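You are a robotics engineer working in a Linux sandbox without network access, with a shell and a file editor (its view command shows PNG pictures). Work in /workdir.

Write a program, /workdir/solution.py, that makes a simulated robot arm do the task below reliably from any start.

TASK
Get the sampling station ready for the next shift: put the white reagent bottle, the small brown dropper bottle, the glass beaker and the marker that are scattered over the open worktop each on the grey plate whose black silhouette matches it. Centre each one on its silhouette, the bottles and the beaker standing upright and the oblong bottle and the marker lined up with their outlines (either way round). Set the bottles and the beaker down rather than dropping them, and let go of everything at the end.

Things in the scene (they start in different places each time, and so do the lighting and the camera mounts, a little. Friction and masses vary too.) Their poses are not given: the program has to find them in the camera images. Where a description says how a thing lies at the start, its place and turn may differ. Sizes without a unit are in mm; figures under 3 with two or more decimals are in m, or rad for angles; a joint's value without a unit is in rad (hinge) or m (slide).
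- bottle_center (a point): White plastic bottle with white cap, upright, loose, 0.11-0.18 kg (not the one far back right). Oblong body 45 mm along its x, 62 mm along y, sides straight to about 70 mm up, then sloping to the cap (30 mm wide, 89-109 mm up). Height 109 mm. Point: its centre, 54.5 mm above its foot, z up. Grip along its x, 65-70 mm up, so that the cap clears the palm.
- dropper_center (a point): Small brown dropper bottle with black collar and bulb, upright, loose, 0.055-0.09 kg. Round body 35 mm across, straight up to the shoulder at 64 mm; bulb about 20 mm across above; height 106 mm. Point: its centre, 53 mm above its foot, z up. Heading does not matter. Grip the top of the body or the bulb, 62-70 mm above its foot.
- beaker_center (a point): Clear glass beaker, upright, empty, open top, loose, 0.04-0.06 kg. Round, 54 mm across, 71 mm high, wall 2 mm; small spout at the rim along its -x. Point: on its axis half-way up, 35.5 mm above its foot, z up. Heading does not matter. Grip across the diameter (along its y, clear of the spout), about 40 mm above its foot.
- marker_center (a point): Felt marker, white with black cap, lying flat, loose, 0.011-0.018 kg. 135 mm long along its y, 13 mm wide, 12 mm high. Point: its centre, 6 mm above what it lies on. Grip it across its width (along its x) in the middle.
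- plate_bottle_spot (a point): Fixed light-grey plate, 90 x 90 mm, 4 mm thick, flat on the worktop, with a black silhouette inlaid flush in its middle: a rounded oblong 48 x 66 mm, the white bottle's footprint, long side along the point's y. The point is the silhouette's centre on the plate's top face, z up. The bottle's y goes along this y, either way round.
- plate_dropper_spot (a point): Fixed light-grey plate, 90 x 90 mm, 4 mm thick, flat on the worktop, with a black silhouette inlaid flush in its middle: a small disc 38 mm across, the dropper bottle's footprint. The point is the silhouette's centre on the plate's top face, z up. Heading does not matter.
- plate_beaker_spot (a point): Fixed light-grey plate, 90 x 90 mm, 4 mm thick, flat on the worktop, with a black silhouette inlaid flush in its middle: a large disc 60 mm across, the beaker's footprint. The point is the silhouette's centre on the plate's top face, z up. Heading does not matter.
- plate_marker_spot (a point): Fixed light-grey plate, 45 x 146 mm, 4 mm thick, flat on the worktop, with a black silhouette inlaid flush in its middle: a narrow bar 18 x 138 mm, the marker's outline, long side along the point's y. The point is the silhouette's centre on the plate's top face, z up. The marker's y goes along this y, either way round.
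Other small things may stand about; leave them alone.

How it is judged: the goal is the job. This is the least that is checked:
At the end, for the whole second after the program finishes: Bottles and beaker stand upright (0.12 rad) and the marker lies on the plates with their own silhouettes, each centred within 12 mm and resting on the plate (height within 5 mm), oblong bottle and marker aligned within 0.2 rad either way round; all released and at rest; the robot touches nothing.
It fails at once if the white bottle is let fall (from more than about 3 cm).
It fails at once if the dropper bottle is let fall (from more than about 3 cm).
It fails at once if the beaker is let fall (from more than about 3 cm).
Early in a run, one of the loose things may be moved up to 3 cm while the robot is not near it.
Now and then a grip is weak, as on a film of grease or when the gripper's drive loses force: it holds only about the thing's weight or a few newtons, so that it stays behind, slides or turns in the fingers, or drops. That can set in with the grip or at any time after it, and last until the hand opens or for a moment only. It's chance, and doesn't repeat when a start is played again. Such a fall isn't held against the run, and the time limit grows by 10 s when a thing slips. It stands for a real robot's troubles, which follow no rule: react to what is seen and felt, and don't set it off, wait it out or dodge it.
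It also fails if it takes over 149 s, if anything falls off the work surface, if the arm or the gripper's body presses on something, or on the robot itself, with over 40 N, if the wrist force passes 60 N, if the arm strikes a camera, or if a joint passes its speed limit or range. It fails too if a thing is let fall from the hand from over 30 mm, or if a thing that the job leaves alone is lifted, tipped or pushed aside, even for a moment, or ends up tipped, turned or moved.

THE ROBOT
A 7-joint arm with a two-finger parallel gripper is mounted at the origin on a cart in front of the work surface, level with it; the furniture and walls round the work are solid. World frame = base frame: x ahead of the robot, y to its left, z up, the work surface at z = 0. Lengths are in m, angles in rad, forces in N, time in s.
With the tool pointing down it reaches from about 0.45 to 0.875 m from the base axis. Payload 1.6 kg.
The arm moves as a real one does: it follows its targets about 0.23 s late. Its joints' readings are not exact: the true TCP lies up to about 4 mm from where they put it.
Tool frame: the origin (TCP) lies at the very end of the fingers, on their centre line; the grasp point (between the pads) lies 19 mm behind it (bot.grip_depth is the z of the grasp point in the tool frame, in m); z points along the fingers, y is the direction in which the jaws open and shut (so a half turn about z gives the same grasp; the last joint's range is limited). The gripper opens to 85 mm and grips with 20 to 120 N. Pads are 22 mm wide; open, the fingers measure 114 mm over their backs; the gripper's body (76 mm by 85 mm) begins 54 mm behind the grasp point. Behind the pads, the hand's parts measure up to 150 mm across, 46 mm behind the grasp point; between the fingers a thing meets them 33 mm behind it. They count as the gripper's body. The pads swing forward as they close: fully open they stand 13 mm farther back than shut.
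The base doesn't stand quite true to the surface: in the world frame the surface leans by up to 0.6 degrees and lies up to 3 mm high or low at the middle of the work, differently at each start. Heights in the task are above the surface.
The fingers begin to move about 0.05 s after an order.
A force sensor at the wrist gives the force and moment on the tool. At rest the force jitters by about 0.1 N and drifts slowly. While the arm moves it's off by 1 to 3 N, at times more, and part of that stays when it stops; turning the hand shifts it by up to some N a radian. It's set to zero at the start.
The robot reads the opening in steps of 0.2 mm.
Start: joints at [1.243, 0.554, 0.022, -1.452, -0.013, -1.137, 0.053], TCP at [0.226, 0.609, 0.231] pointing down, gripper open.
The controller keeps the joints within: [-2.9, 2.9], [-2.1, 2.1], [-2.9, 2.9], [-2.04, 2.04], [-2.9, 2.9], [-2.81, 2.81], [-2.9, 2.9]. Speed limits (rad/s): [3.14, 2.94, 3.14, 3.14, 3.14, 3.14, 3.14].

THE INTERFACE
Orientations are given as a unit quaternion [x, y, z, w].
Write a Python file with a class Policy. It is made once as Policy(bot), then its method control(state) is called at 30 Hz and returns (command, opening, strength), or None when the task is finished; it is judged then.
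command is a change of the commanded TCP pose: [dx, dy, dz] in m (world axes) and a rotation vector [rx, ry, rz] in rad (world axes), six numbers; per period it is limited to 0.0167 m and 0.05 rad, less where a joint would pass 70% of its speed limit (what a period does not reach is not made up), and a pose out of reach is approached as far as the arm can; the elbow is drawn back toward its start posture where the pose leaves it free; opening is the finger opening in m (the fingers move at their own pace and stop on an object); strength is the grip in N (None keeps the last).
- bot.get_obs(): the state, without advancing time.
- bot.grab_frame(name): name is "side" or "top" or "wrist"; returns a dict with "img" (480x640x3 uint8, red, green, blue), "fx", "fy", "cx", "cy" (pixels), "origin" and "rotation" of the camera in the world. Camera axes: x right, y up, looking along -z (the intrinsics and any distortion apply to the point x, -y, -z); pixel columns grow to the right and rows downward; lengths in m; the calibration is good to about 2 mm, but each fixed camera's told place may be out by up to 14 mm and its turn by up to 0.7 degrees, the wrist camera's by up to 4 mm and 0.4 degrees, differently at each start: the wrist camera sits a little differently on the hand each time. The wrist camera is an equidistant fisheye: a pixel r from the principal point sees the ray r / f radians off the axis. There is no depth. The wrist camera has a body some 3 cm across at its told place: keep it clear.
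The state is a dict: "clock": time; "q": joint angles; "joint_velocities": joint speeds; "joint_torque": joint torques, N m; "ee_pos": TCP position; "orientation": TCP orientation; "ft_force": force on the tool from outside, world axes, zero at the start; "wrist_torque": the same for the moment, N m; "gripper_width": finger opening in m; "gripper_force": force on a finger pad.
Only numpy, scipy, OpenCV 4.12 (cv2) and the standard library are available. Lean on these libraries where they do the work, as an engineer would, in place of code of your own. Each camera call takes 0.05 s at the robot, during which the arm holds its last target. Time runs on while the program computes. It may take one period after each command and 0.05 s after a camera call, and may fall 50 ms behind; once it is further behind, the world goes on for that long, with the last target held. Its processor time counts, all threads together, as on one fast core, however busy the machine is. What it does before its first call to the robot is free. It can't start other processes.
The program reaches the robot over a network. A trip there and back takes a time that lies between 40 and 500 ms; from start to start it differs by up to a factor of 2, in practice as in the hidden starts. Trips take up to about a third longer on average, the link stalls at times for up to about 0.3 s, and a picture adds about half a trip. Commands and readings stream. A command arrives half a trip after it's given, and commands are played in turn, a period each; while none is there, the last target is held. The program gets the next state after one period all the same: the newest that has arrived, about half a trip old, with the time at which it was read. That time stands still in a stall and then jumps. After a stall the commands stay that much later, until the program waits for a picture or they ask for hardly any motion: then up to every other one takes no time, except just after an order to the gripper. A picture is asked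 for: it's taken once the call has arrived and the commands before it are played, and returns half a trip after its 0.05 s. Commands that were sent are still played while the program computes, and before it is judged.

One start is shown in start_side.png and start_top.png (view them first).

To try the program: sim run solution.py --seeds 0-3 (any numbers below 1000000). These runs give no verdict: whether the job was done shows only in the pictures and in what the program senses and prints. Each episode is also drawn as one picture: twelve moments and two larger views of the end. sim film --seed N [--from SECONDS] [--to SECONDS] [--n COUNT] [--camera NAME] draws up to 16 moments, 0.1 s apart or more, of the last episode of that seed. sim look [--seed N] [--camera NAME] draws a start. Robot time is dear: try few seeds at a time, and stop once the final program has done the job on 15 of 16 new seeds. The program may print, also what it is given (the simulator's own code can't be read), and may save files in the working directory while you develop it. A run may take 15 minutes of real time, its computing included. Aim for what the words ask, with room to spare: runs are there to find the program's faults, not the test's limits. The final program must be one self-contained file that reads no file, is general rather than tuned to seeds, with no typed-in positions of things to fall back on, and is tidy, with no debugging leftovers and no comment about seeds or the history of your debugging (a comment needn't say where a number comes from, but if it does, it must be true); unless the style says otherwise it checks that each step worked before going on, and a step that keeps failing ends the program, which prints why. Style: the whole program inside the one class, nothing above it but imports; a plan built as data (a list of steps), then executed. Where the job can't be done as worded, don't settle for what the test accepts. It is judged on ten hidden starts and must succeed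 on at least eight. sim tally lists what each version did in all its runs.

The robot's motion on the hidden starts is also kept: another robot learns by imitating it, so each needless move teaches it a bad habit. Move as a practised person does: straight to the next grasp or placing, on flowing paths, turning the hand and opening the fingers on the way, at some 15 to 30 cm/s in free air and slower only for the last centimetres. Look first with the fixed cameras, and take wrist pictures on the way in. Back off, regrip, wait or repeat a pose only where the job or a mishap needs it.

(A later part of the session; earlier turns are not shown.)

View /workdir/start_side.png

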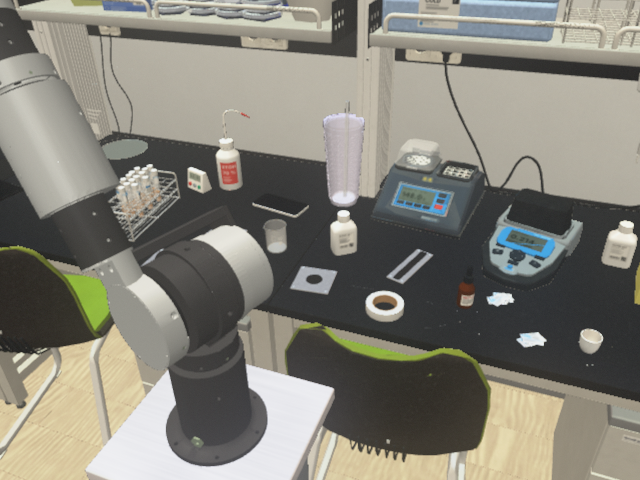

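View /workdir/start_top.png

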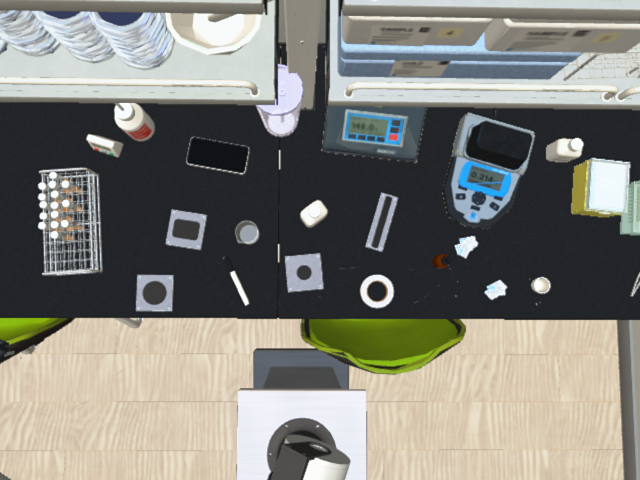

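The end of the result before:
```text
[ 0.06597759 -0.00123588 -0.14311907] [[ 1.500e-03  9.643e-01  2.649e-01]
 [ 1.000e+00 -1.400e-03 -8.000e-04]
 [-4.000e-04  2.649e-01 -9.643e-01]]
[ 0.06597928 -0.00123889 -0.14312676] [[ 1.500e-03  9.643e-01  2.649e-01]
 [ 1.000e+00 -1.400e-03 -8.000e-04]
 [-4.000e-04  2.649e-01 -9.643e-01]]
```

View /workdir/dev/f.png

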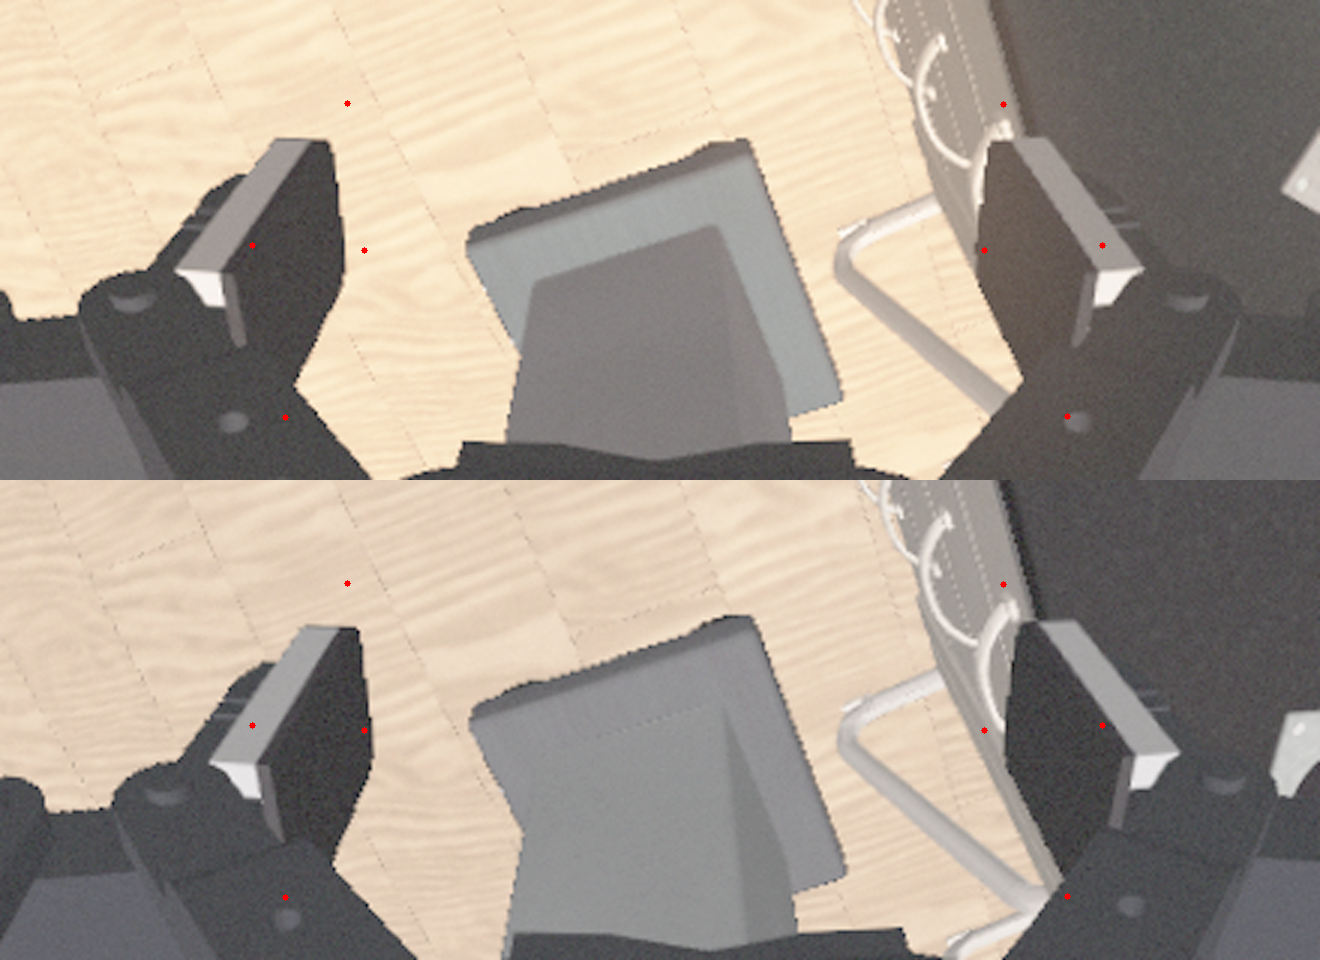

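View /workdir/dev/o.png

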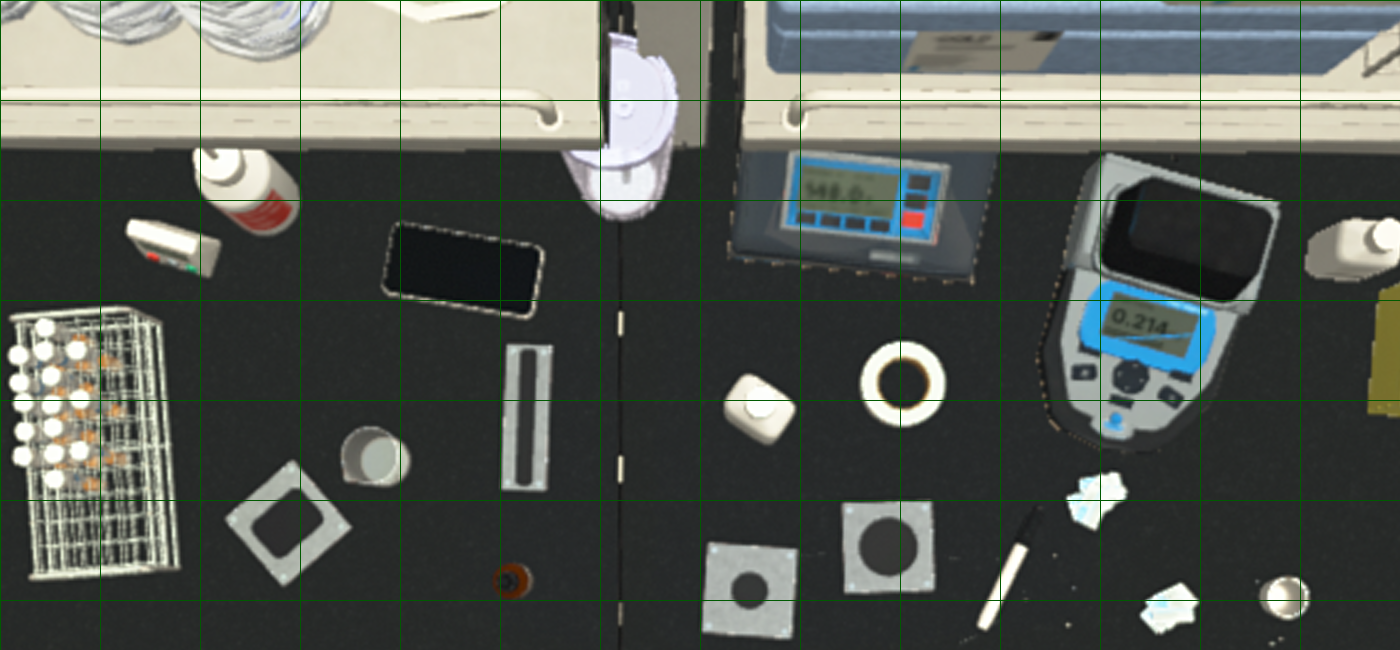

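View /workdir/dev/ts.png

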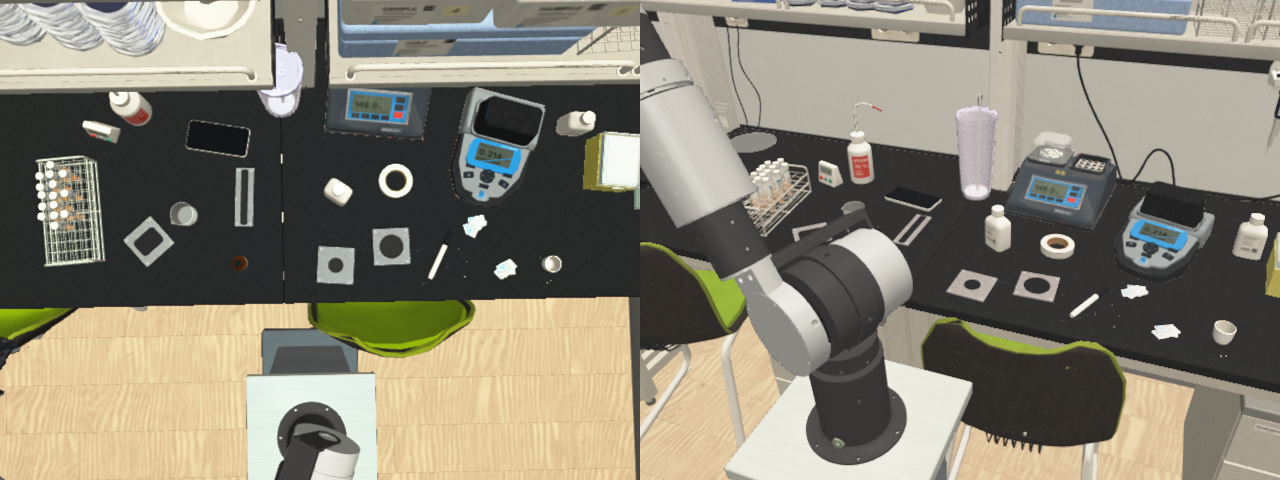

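```bash
cd /workdir; cat > dev/explore.py <<'E'
import numpy as np, pickle, time
from scipy.spatial.transform import Rotation as R
def ori(yaw,tx=0,ty=0): return R.from_rotvec([tx,ty,0])*R.from_euler('z',yaw)*R.from_euler('x',np.pi)
class Policy:
    def __init__(s,bot):
        s.bot=bot;s.st=bot.get_obs();s.p=s.st['ee_pos'].copy();s.r=R.from_quat(s.st['orientation']);s.log=[];s.fr=[];s.w=.085;s.g=s.run()
    def snap(s,tag,n='wrist'):
        f=s.bot.grab_frame(n);f['tag']=tag;f['st']=s.st;f['st2']=s.bot.get_obs();f['i']=len(s.log);s.fr.append(f)
    def go(s,p,r,v=.25,wait=12,shot=None):
        p0,r0=s.p.copy(),s.r;p=np.array(p,float);rv=(r*r0.inv()).as_rotvec()
        n=int(max(np.linalg.norm(p-p0)/v,np.linalg.norm(rv)/1.2,.3)*45)
        for i in range(1,n+1):
            u=i/n;u=u*u*(3-2*u)
            if shot and i==int(n*.6): s.snap(shot)
            yield p0+(p-p0)*u,R.from_rotvec(rv*u)*r0
        for i in range(wait): yield s.p,s.r
    def run(s):
        s.snap('start');s.snap('top','top')
        for tag,p,y in [('beaker',(.543,.318,.16),.5),('pb',(.477,.411,.16),1.5),('pm',(.583,.173,.16),0),('bottle',(.588,-.057,.16),-.7),('marker',(.44,-.31,.14),-.4),('dropper',(.44,.183,.16),.4)]:
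            yield from s.go(p,ori(y),shot=tag+'_mv');s.snap(tag)
        for y,tx,ty,p in [(0,.35,0,(.5,-.1,.17)),(0,-.35,0,(.5,-.1,.17)),(0,0,-.35,(.52,-.1,.17)),(-1.5,0,0,(.5,-.1,.17)),(-2.6,0,0,(.5,-.1,.17)),(-1.5,0,.3,(.46,-.1,.17)),(0,0,0,(.5,-.1,.17))]:
            yield from s.go(p,ori(y,tx,ty));s.snap('cal')
        s.snap('side','side');s.snap('top2','top')
        s.w=0
        yield from s.go((.5,-.04,.15),ori(0));s.snap('closed')
        yield from s.go((.5,-.04,.02),ori(0));s.snap('low')
        f0=s.st['ft_force'][2]
        while s.st['ft_force'][2]-f0<2 and s.p[2]>-.02: yield s.p-[0,0,.008/30],s.r
        for i in range(20): yield s.p,s.r
        print('touch',s.p,s.st['ee_pos'],s.st['ft_force'])
        yield from s.go((.5,-.04,.04),ori(0))
        for z in (.04,):
            yield from s.go((.38,-.04,z),ori(0),v=.1);print(s.p,s.st['ee_pos'],s.st['q'],s.st['orientation'])
        yield from s.go((.38,-.04,.2),ori(0),v=.1);print(s.p,s.st['ee_pos'],s.st['q'],s.st['orientation'])
        pickle.dump((s.log,s.fr),open('data/explore.pkl','wb'))
    def control(s,st):
        s.st=st
        try:p,r=next(s.g)
        except StopIteration: return None
        c=np.r_[p-s.p,(r*s.r.inv()).as_rotvec()];s.p,s.r=p,r
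        s.log.append(dict(st,cp=p,cq=r.as_quat(),w=s.w))
        return c,s.w,30
E
sim run dev/explore.py --seeds 1
```

```text
seed 1: ran (42.78 s)
  peaks (forces smoothed over 0.04 s; joint_speed as a share of its limit): {'wrist_N': 34.67, 'joint_speed': 0.56}
  printed:
    touch [ 0.5   -0.04  -0.004] [ 0.50012913 -0.0400291  -0.00142428] [-7.97544415  3.63389841 33.77014164]
    [ 0.38 -0.04  0.04] [ 0.38453768 -0.04167352  0.04066709] [ 0.67702473  1.42482652 -1.45537542 -2.03909851  1.48420933 -1.40347585
     -1.34063954] [ 9.99990895e-01 -2.46484857e-03 -3.46146959e-03  3.90762584e-04]
    [ 0.38 -0.04  0.2 ] [ 0.38466524 -0.04113636  0.20006632] [ 0.73254314  1.16000704 -1.62998616 -1.92073853  1.15914099 -1.48786227
     -1.17819328] [ 9.99993208e-01 -1.98351800e-03 -3.07674095e-03 -4.28875721e-04]
seed 1 drawn, picture: /workdir/pics/film_3_1.png
1 run
```

```bash
cd /workdir; cat > dev/an1.py <<'E'
import pickle,cv2,numpy as np
np.set_printoptions(precision=4,suppress=True,linewidth=200)
L,F=pickle.load(open('data/explore.pkl','rb'))
def tile(fs,n): 
    ims=[f['img'][...,::-1].copy() for f in fs]
    for i,f in zip(ims,fs): cv2.putText(i,f['tag'],(5,20),0,.7,(0,255,0))
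    while len(ims)%n: ims.append(0*ims[0])
    return np.vstack([np.hstack(ims[i:i+n]) for i in range(0,len(ims),n)])
cv2.imwrite('dev/a.png',tile([f for f in F if f['tag'] in('beaker','pb','pm','bottle','marker','dropper')],3))
cv2.imwrite('dev/b.png',tile([f for f in F if f['tag'] in('beaker_mv','bottle_mv','side','top2','closed','low')],3))
for f in F: print(f['tag'],f['st']['clock'],f['st2']['clock'],L[f['i']]['clock'],L[f['i']+1]['clock'],f['st']['q'])
k=[i for i,l in enumerate(L) if l['cp'][2]<.002]
for l in L[k[0]:k[-1]+5]: print(l['clock'],l['cp'],l['ee_pos'],l['ft_force'],l['gripper_width'],l['gripper_force'])
for l in L[:90:2]: print(l['clock'],l['cp'],l['ee_pos'],l['ft_force'])
for l in L[-200::8]: print(l['clock'],l['cp'],l['ee_pos'],l['q'])
E
python3 dev/an1.py
```

View /workdir/dev/a.png

View /workdir/dev/b.png

View /workdir/pics/film_3_1.png

```text
start 0.0 0.0833 0.0 0.25 [ 1.2432  0.5544  0.0225 -1.4515 -0.0129 -1.1366  0.0528]
top 0.0 0.2083 0.0 0.25 [ 1.2432  0.5544  0.0225 -1.4515 -0.0129 -1.1366  0.0528]
beaker_mv 1.7167 1.8583 1.7167 1.8917 [ 1.016   0.525  -0.0912 -1.5973  0.0535 -1.0192  0.0214]
beaker 3.35 3.4833 3.35 3.5083 [ 0.6564  0.6171 -0.1249 -1.5543  0.0877 -0.9751  0.0042]
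pb_mv 4.175 4.3 4.175 4.3333 [ 0.6447  0.5938 -0.0303 -1.5817  0.0209 -0.9658 -0.1791]
pb 5.2333 5.35 5.2333 5.3833 [ 0.6708  0.5705  0.1236 -1.6123 -0.0814 -0.9624 -0.6743]
pm_mv 6.4167 6.5417 6.4167 6.575 [ 0.6403  0.5702 -0.0624 -1.6278  0.0416 -0.9442 -0.3528]
pm 7.7417 7.85 7.7417 7.8833 [ 0.4814  0.6086 -0.2208 -1.5933  0.1538 -0.9569  0.2071]
bottle_mv 8.6167 8.75 8.6167 8.775 [ 0.3757  0.5875 -0.2309 -1.6317  0.1568 -0.94    0.3043]
bottle 9.75 9.8833 9.75 9.9167 [ 0.1344  0.5953 -0.2705 -1.6304  0.1864 -0.9417  0.4955]
marker_mv 10.8833 11.0083 10.8833 11.05 [-0.094   0.5248 -0.1972 -1.7574  0.1284 -0.8709  0.2365]
marker 12.15 12.25 12.15 12.2917 [-0.4523  0.5063 -0.1473 -1.8187  0.0976 -0.8222 -0.2469]
dropper_mv 13.95 14.0833 13.95 14.1167 [ 0.0595  0.3691 -0.2035 -2.0279  0.1056 -0.7534 -0.1926]
dropper 15.7167 15.8333 15.7167 15.8667 [ 0.5581  0.3812 -0.1356 -1.9627  0.0697 -0.8014 -0.0147]
cal 17.975 18.1 17.975 18.1333 [-0.2563  0.4861 -0.1199 -1.7729  0.442  -1.0598 -0.6194]
cal 19.3667 19.4917 19.3667 19.525 [ 0.3885  0.5184 -0.4389 -1.8948 -0.1849 -0.7783  0.1331]
cal 20.4917 20.6 20.4917 20.6417 [ 0.0668  0.3572 -0.2953 -2.0318  0.3733 -0.454  -0.5032]
cal 22.9 23.0333 22.9 23.0667 [ 0.3127  0.5946 -0.6532 -1.7611  0.4361 -0.9342  0.9731]
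cal 24.8 24.925 24.8 24.9583 [ 0.3127  0.5964 -0.6556 -1.7601  0.4384 -0.9367  2.0692]
cal 26.725 26.9667 26.725 27.0 [ 0.0105  0.5306 -0.1972 -1.7437  0.0523 -1.1708  1.3033]
cal 29.2667 29.4333 29.2667 29.7083 [-0.22    0.3741  0.0982 -1.9205 -0.0496 -0.8496 -0.0895]
side 29.2667 29.5583 29.2667 29.7083 [-0.22    0.3741  0.0982 -1.9205 -0.0496 -0.8496 -0.0895]
top2 29.2667 29.6667 29.2667 29.7083 [-0.22    0.3741  0.0982 -1.9205 -0.0496 -0.8496 -0.0895]
closed 30.5083 30.6333 30.5083 30.6667 [-0.0695  0.397   0.0538 -1.9489 -0.0293 -0.7955 -0.0002]
low 31.7917 31.925 31.7917 31.9583 [-0.0089  0.6284 -0.021  -2.0061  0.0256 -0.5064 -0.048 ]
34.1583 [ 0.5    -0.04    0.0019] [ 0.5001 -0.04    0.0048] [-0.3615  0.0285  0.1363] 0.0 0.0
34.1833 [ 0.5    -0.04    0.0016] [ 0.5001 -0.04    0.0046] [-0.313   0.0267  0.1468] 0.0 0.0
34.225 [ 0.5    -0.04    0.0013] [ 0.5001 -0.04    0.0042] [-0.4957 -0.0057  0.2858] 0.0 0.0
34.2583 [ 0.5    -0.04    0.0011] [ 0.5001 -0.04    0.004 ] [-0.377  -0.0684  0.4649] 0.0 0.0
34.2917 [ 0.5    -0.04    0.0008] [ 0.5001 -0.04    0.0037] [-0.3867 -0.1438  0.3723] 0.0 0.0
34.3167 [ 0.5    -0.04    0.0005] [ 0.5001 -0.04    0.0035] [-0.4079 -0.2599  0.3813] 0.0 0.0
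34.35 [ 0.5    -0.04    0.0003] [ 0.5001 -0.04    0.0032] [-0.2403 -0.3525  0.3159] 0.0 0.0
34.3917 [ 0.5  -0.04  0.  ] [ 0.5001 -0.04    0.0029] [-0.583  -0.091   0.3198] 0.0 0.0
34.425 [ 0.5    -0.04   -0.0003] [ 0.5001 -0.04    0.0026] [-0.3916 -0.1066  0.171 ] 0.0 0.0
34.45 [ 0.5    -0.04   -0.0005] [ 0.5001 -0.04    0.0025] [-0.3671  0.0116  0.3871] 0.0 0.0
34.4917 [ 0.5    -0.04   -0.0008] [ 0.5001 -0.04    0.0021] [-0.4747 -0.0643  0.367 ] 0.0 0.0
34.525 [ 0.5    -0.04   -0.0011] [ 0.5001 -0.04    0.0018] [-0.3271 -0.0195  0.3471] 0.0 0.0
34.55 [ 0.5    -0.04   -0.0013] [ 0.5001 -0.04    0.0016] [-0.3515  0.0845  0.4765] 0.0 0.0
34.5917 [ 0.5    -0.04   -0.0016] [ 0.5001 -0.04    0.0013] [-0.4421 -0.0656  0.5181] 0.0 0.0
34.6167 [ 0.5    -0.04   -0.0019] [ 0.5001 -0.04    0.0011] [-0.4452  0.1017  0.7061] 0.0 0.0
34.6583 [ 0.5    -0.04   -0.0021] [ 0.5001 -0.04    0.0008] [-0.2289  0.0382  0.5392] 0.0 0.0
34.6917 [ 0.5    -0.04   -0.0024] [ 0.5001 -0.04    0.0005] [-0.4806 -0.0337  0.4045] 0.0 0.0
34.725 [ 0.5    -0.04   -0.0027] [ 0.5001 -0.04    0.0002] [-0.4144 -0.1416  0.2511] 0.0 0.0
34.75 [ 0.5    -0.04   -0.0029] [ 0.5001 -0.04    0.    ] [-0.4568 -0.1874  0.141 ] 0.0 0.0
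34.7917 [ 0.5    -0.04   -0.0032] [ 0.5001 -0.04   -0.0003] [-0.3796 -0.1187  0.2452] 0.0 0.0
34.825 [ 0.5    -0.04   -0.0035] [ 0.5001 -0.04   -0.0005] [-0.2514 -0.0914  0.1084] 0.0 0.0
34.8583 [ 0.5    -0.04   -0.0037] [ 0.5001 -0.04   -0.0008] [-0.131  -0.1642  0.1465] 0.0 0.0
34.8833 [ 0.5   -0.04  -0.004] [ 0.5001 -0.04   -0.001 ] [-0.2062 -0.1233  0.0791] 0.0 0.0
34.9167 [ 0.5   -0.04  -0.004] [ 0.5001 -0.04   -0.0013] [-0.8181  0.3034  6.2308] 0.0 3.1088132760487497
34.95 [ 0.5   -0.04  -0.004] [ 0.5001 -0.04   -0.0013] [-3.5473  1.6568 17.0791] 0.0 8.437525941990316
34.9917 [ 0.5   -0.04  -0.004] [ 0.5001 -0.04   -0.0013] [-4.2397  1.9968 18.0478] 0.0 8.810110464692116
35.025 [ 0.5   -0.04  -0.004] [ 0.5001 -0.04   -0.0014] [-4.1778  1.994  19.1787] 0.0 9.412237610667944
35.0583 [ 0.5   -0.04  -0.004] [ 0.5001 -0.04   -0.0014] [-4.949   2.4355 23.0262] 0.0 11.398239517584443
35.0833 [ 0.5   -0.04  -0.004] [ 0.5001 -0.04   -0.0014] [-5.774   2.7851 26.2769] 0.0 12.975141713395715
35.125 [ 0.5   -0.04  -0.004] [ 0.5001 -0.04   -0.0014] [-6.5134  3.2421 29.0525] 0.0 14.343709917739034
35.1583 [ 0.5   -0.04  -0.004] [ 0.5001 -0.04   -0.0014] [-6.7402  3.2297 29.8938] 0.0 14.744705809280276
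35.1833 [ 0.5   -0.04  -0.004] [ 0.5001 -0.04   -0.0014] [-6.8952  3.2374 30.444 ] 0.0 15.032254122197628
35.225 [ 0.5   -0.04  -0.004] [ 0.5001 -0.04   -0.0014] [-7.1786  3.3748 31.5043] 0.0 15.551073532551527
35.2583 [ 0.5   -0.04  -0.004] [ 0.5001 -0.04   -0.0014] [-7.3006  3.4721 32.0388] 0.0 15.853021200746298
35.2917 [ 0.5   -0.04  -0.004] [ 0.5001 -0.04   -0.0014] [-7.467   3.5385 32.3767] 0.0 16.03932984173298
35.325 [ 0.5   -0.04  -0.004] [ 0.5001 -0.04   -0.0014] [-7.4972  3.5174 32.8013] 0.0 16.176120126619935
35.35 [ 0.5   -0.04  -0.004] [ 0.5001 -0.04   -0.0014] [-7.4663  3.529  32.8821] 0.0 16.265951860696077
35.3917 [ 0.5   -0.04  -0.004] [ 0.5001 -0.04   -0.0014] [-7.62    3.5837 33.1636] 0.0 16.39421629719436
35.4167 [ 0.5   -0.04  -0.004] [ 0.5001 -0.04   -0.0014] [-7.7723  3.6085 33.3449] 0.0 16.45199733786285
35.4583 [ 0.5   -0.04  -0.004] [ 0.5001 -0.04   -0.0014] [-7.6859  3.6044 33.4917] 0.0 16.527476040646434
35.4917 [ 0.5   -0.04  -0.004] [ 0.5001 -0.04   -0.0014] [-7.8323  3.5576 33.5637] 0.0 16.57929014414549
35.525 [ 0.5   -0.04  -0.004] [ 0.5001 -0.04   -0.0014] [-7.7858  3.6609 33.71  ] 0.0 16.622882578521967
35.55 [ 0.5   -0.04  -0.004] [ 0.5001 -0.04   -0.0014] [-7.9819  3.6046 33.7466] 0.0 16.65279812179506
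35.5917 [ 0.5    -0.04   -0.0033] [ 0.5001 -0.04   -0.0014] [-7.9754  3.6339 33.7701] 0.0 16.694439332932234
35.625 [ 0.5    -0.04   -0.0012] [ 0.5001 -0.04   -0.0014] [-8.0071  3.6598 33.9538] 0.0 16.72859757207334
35.6583 [ 0.5    -0.04    0.0019] [ 0.5001 -0.04   -0.0014] [-8.1407  3.721  33.9018] 0.0 16.75863191485405
35.6917 [ 0.5    -0.04    0.0059] [ 0.5001 -0.04   -0.0014] [-8.1063  3.7222 33.996 ] 0.0 16.784402634948492
35.725 [ 0.5    -0.04    0.0105] [ 0.5001 -0.04   -0.0014] [-7.9666  3.6545 33.5117] 0.0 16.550370762124658
35.7583 [ 0.5    -0.04    0.0155] [ 0.5001 -0.04   -0.0014] [-7.3564  3.4121 31.1801] 0.0 15.368735203519464
35.7917 [ 0.5    -0.04    0.0205] [ 0.5001 -0.04   -0.0014] [-6.2365  2.9969 27.5619] 0.0 13.528673266991973
0.0 [0.2265 0.6091 0.2308] [0.2263 0.6093 0.2308] [0. 0. 0.]
0.275 [0.2277 0.608  0.2305] [0.2263 0.6093 0.2308] [-0.0419 -0.0349 -0.1355]
0.35 [0.2301 0.6058 0.23  ] [0.2263 0.6093 0.2308] [-0.0049  0.0878  0.0891]
0.4167 [0.2335 0.6027 0.2292] [0.2263 0.6093 0.2308] [ 0.1251  0.1528 -0.0898]
0.4833 [0.238  0.5985 0.2282] [0.2263 0.6093 0.2308] [-0.1535  0.1058  0.0331]
0.55 [0.2434 0.5935 0.227 ] [0.2272 0.6089 0.2306] [-0.0982  0.6797  0.3746]
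0.6083 [0.2498 0.5877 0.2256] [0.2289 0.6071 0.2301] [-0.0637  0.6455 -0.2601]
0.6833 [0.257  0.5811 0.224 ] [0.2326 0.6036 0.2293] [-0.1861  0.6682 -0.5176]
0.75 [0.2649 0.5738 0.2222] [0.237  0.5996 0.2285] [-0.0875  0.7965 -1.0302]
0.8083 [0.2735 0.5658 0.2203] [0.2415 0.5955 0.2277] [-0.1974  0.2666  0.2222]
0.8833 [0.2828 0.5573 0.2182] [0.2483 0.5894 0.2264] [-0.4672  0.4896 -0.0188]
0.9417 [0.2927 0.5482 0.216 ] [0.2543 0.584  0.2251] [-0.5663  0.9273 -0.0868]
1.0083 [0.3031 0.5387 0.2136] [0.2617 0.5772 0.2235] [-0.557  -0.2189  0.4112]
1.0833 [0.3139 0.5287 0.2112] [0.2706 0.5691 0.2216] [-0.8106  0.4665  0.5164]
1.15 [0.3251 0.5184 0.2087] [0.2792 0.5613 0.2196] [-1.0345 -0.1081 -1.0677]
1.2167 [0.3366 0.5078 0.2061] [0.2885 0.5527 0.2176] [-0.2334  0.4532 -0.0603]
1.2833 [0.3484 0.497  0.2035] [0.2985 0.5436 0.2153] [0.1464 0.7245 0.3948]
1.35 [0.3604 0.486  0.2008] [0.309  0.5341 0.213 ] [-0.2788  0.2488  0.3789]
1.4167 [0.3725 0.4748 0.1981] [0.3199 0.5241 0.2106] [ 0.5175  0.2751 -0.1225]
1.4667 [0.3847 0.4636 0.1954] [0.3283 0.5164 0.2087] [ 0.3318  0.9045 -0.7534]
1.55 [0.3968 0.4524 0.1927] [0.3428 0.5032 0.2055] [-0.2154  0.8338  0.0628]
1.6083 [0.4089 0.4413 0.19  ] [0.3531 0.4938 0.2036] [-0.7105  1.9017 -1.0734]
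1.6833 [0.4209 0.4303 0.1873] [0.3662 0.4819 0.2014] [-0.4642  0.246   0.0417]
1.8917 [0.4327 0.4195 0.1847] [0.4025 0.4484 0.1935] [ 0.2228 -0.4851  0.8038]
1.9583 [0.4442 0.4089 0.1821] [0.4111 0.44   0.1913] [ 0.7473 -0.5023 -0.2697]
2.0167 [0.4554 0.3985 0.1796] [0.416  0.4353 0.1899] [-0.345   0.1445 -0.3503]
2.0917 [0.4663 0.3886 0.1772] [0.4225 0.4297 0.1881] [-0.1547  0.8462 -0.2187]
2.1583 [0.4766 0.379  0.1748] [0.4303 0.4223 0.186 ] [ 0.1213  1.1414 -0.5045]
2.225 [0.4865 0.37   0.1726] [0.4393 0.4132 0.1834] [ 1.1154  1.0369 -0.3097]
2.2833 [0.4958 0.3614 0.1706] [0.4482 0.4048 0.1812] [0.5146 0.5095 0.7491]
2.35 [0.5044 0.3535 0.1686] [0.4587 0.3952 0.1788] [0.0986 0.5323 0.4023]
2.4167 [0.5124 0.3462 0.1668] [0.4689 0.3857 0.1765] [-0.0559 -0.7142  0.6523]
2.4917 [0.5195 0.3396 0.1652] [0.4801 0.3754 0.174 ] [ 0.2727  0.6304 -0.1333]
2.5583 [0.5259 0.3337 0.1638] [0.4895 0.3667 0.1718] [ 0.042   0.7429 -0.8053]
2.625 [0.5313 0.3287 0.1626] [0.4985 0.3586 0.1699] [0.0663 0.507  0.8062]
2.6917 [0.5358 0.3246 0.1616] [0.5068 0.3512 0.1682] [ 0.0666 -0.3     0.4972]
2.7583 [0.5393 0.3214 0.1608] [0.5144 0.3443 0.1666] [-0.427  -0.2358  1.0707]
2.825 [0.5416 0.3193 0.1603] [0.5212 0.338  0.1652] [-0.0975 -0.1603  0.352 ]
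2.8917 [0.5428 0.3181 0.16  ] [0.5273 0.3323 0.164 ] [-0.4096  0.3563  0.1241]
2.95 [0.543 0.318 0.16 ] [0.5318 0.3278 0.1631] [-0.7316 -0.4636  0.2278]
3.025 [0.543 0.318 0.16 ] [0.5362 0.3239 0.1621] [ 0.3447 -0.4442  0.2297]
3.0833 [0.543 0.318 0.16 ] [0.5385 0.3219 0.1614] [-0.2106 -0.0632 -0.3357]
3.1583 [0.543 0.318 0.16 ] [0.5404 0.3202 0.1609] [ 0.3482 -0.1302 -0.1446]
3.225 [0.543 0.318 0.16 ] [0.5415 0.3194 0.1607] [ 0.2615  0.1095 -0.0814]
3.2917 [0.543 0.318 0.16 ] [0.5421 0.319  0.1605] [ 0.0874  0.2934 -0.1299]
34.75 [ 0.5    -0.04   -0.0029] [ 0.5001 -0.04    0.    ] [ 0.0149  0.678  -0.0531 -2.0006  0.0742 -0.4641 -0.0927]
35.025 [ 0.5   -0.04  -0.004] [ 0.5001 -0.04   -0.0014] [ 0.0161  0.6812 -0.0548 -1.9999  0.0773 -0.4619 -0.0954]
35.2917 [ 0.5   -0.04  -0.004] [ 0.5001 -0.04   -0.0014] [ 0.0174  0.6817 -0.0566 -1.9993  0.0798 -0.4621 -0.0977]
35.55 [ 0.5   -0.04  -0.004] [ 0.5001 -0.04   -0.0014] [ 0.0185  0.682  -0.058  -1.999   0.0817 -0.4622 -0.0995]
35.8167 [ 0.5    -0.04    0.0255] [ 0.5001 -0.04   -0.0014] [ 0.0195  0.6822 -0.0593 -1.9985  0.0834 -0.4627 -0.1009]
36.0833 [ 0.5  -0.04  0.04] [ 0.4998 -0.0398  0.0191] [ 0.0244  0.6442 -0.066  -1.9934  0.083  -0.5074 -0.0994]
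36.3583 [ 0.5  -0.04  0.04] [ 0.5007 -0.0398  0.0391] [ 0.0291  0.6077 -0.0717 -1.9878  0.0794 -0.5456 -0.0971]
36.625 [ 0.4945 -0.04    0.04  ] [ 0.4998 -0.04    0.0397] [ 0.0299  0.6069 -0.0729 -1.9872  0.0792 -0.5505 -0.0971]
36.8917 [ 0.4774 -0.04    0.04  ] [ 0.4954 -0.0402  0.0405] [ 0.0365  0.6023 -0.082  -1.9963  0.0887 -0.5458 -0.1077]
37.1583 [ 0.4532 -0.04    0.04  ] [ 0.4796 -0.0399  0.0409] [ 0.0785  0.5979 -0.1389 -2.0205  0.1558 -0.5322 -0.1715]
37.425 [ 0.4268 -0.04    0.04  ] [ 0.4568 -0.0401  0.0412] [ 0.1977  0.6203 -0.3032 -2.033   0.35   -0.5359 -0.3554]
37.6917 [ 0.4026 -0.04    0.04  ] [ 0.4287 -0.0401  0.0404] [ 0.3636  0.692  -0.5476 -2.0368  0.6424 -0.5924 -0.6305]
37.95 [ 0.3855 -0.04    0.04  ] [ 0.4015 -0.04    0.0394] [ 0.5345  0.845  -0.8479 -2.0381  0.977  -0.7517 -0.9371]
38.225 [ 0.38 -0.04  0.04] [ 0.3799 -0.0449  0.0383] [ 0.6622  1.2187 -1.267  -2.039   1.3439 -1.166  -1.2364]
38.4833 [ 0.38 -0.04  0.04] [ 0.3828 -0.0439  0.0392] [ 0.6769  1.4086 -1.4366 -2.0389  1.4695 -1.3758 -1.3298]
38.7583 [ 0.38   -0.04    0.0422] [ 0.3852 -0.0405  0.0414] [ 0.677   1.4278 -1.4604 -2.0394  1.4885 -1.4119 -1.3438]
39.0167 [ 0.38   -0.04    0.0538] [ 0.3851 -0.0407  0.0426] [ 0.677   1.43   -1.4655 -2.0393  1.4881 -1.4167 -1.3441]
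39.2917 [ 0.38   -0.04    0.0729] [ 0.3846 -0.0417  0.0531] [ 0.6787  1.4078 -1.4741 -2.0353  1.4617 -1.4137 -1.3341]
39.5583 [ 0.38  -0.04   0.097] [ 0.3847 -0.0413  0.0712] [ 0.6849  1.372  -1.4911 -2.0263  1.42   -1.4151 -1.3167]
39.8167 [ 0.38   -0.04    0.1233] [ 0.3848 -0.0411  0.0936] [ 0.6926  1.3297 -1.5135 -2.0135  1.3701 -1.4202 -1.2941]
40.0917 [ 0.38   -0.04    0.1494] [ 0.3851 -0.0409  0.1185] [ 0.7017  1.2854 -1.5395 -1.9968  1.318  -1.4296 -1.2684]
40.3583 [ 0.38   -0.04    0.1725] [ 0.3847 -0.041   0.1394] [ 0.7094  1.2526 -1.5635 -1.9797  1.274  -1.4426 -1.2453]
40.625 [ 0.38   -0.04    0.1899] [ 0.3849 -0.0409  0.1636] [ 0.719   1.2128 -1.5892 -1.9583  1.2266 -1.4576 -1.2185]
40.8833 [ 0.38   -0.04    0.1992] [ 0.3847 -0.0413  0.1827] [ 0.7257  1.1867 -1.6122 -1.9392  1.191  -1.4737 -1.1979]
41.1583 [ 0.38 -0.04  0.2 ] [ 0.3848 -0.041   0.1963] [ 0.7315  1.164  -1.625  -1.9251  1.1658 -1.4833 -1.182 ]
```

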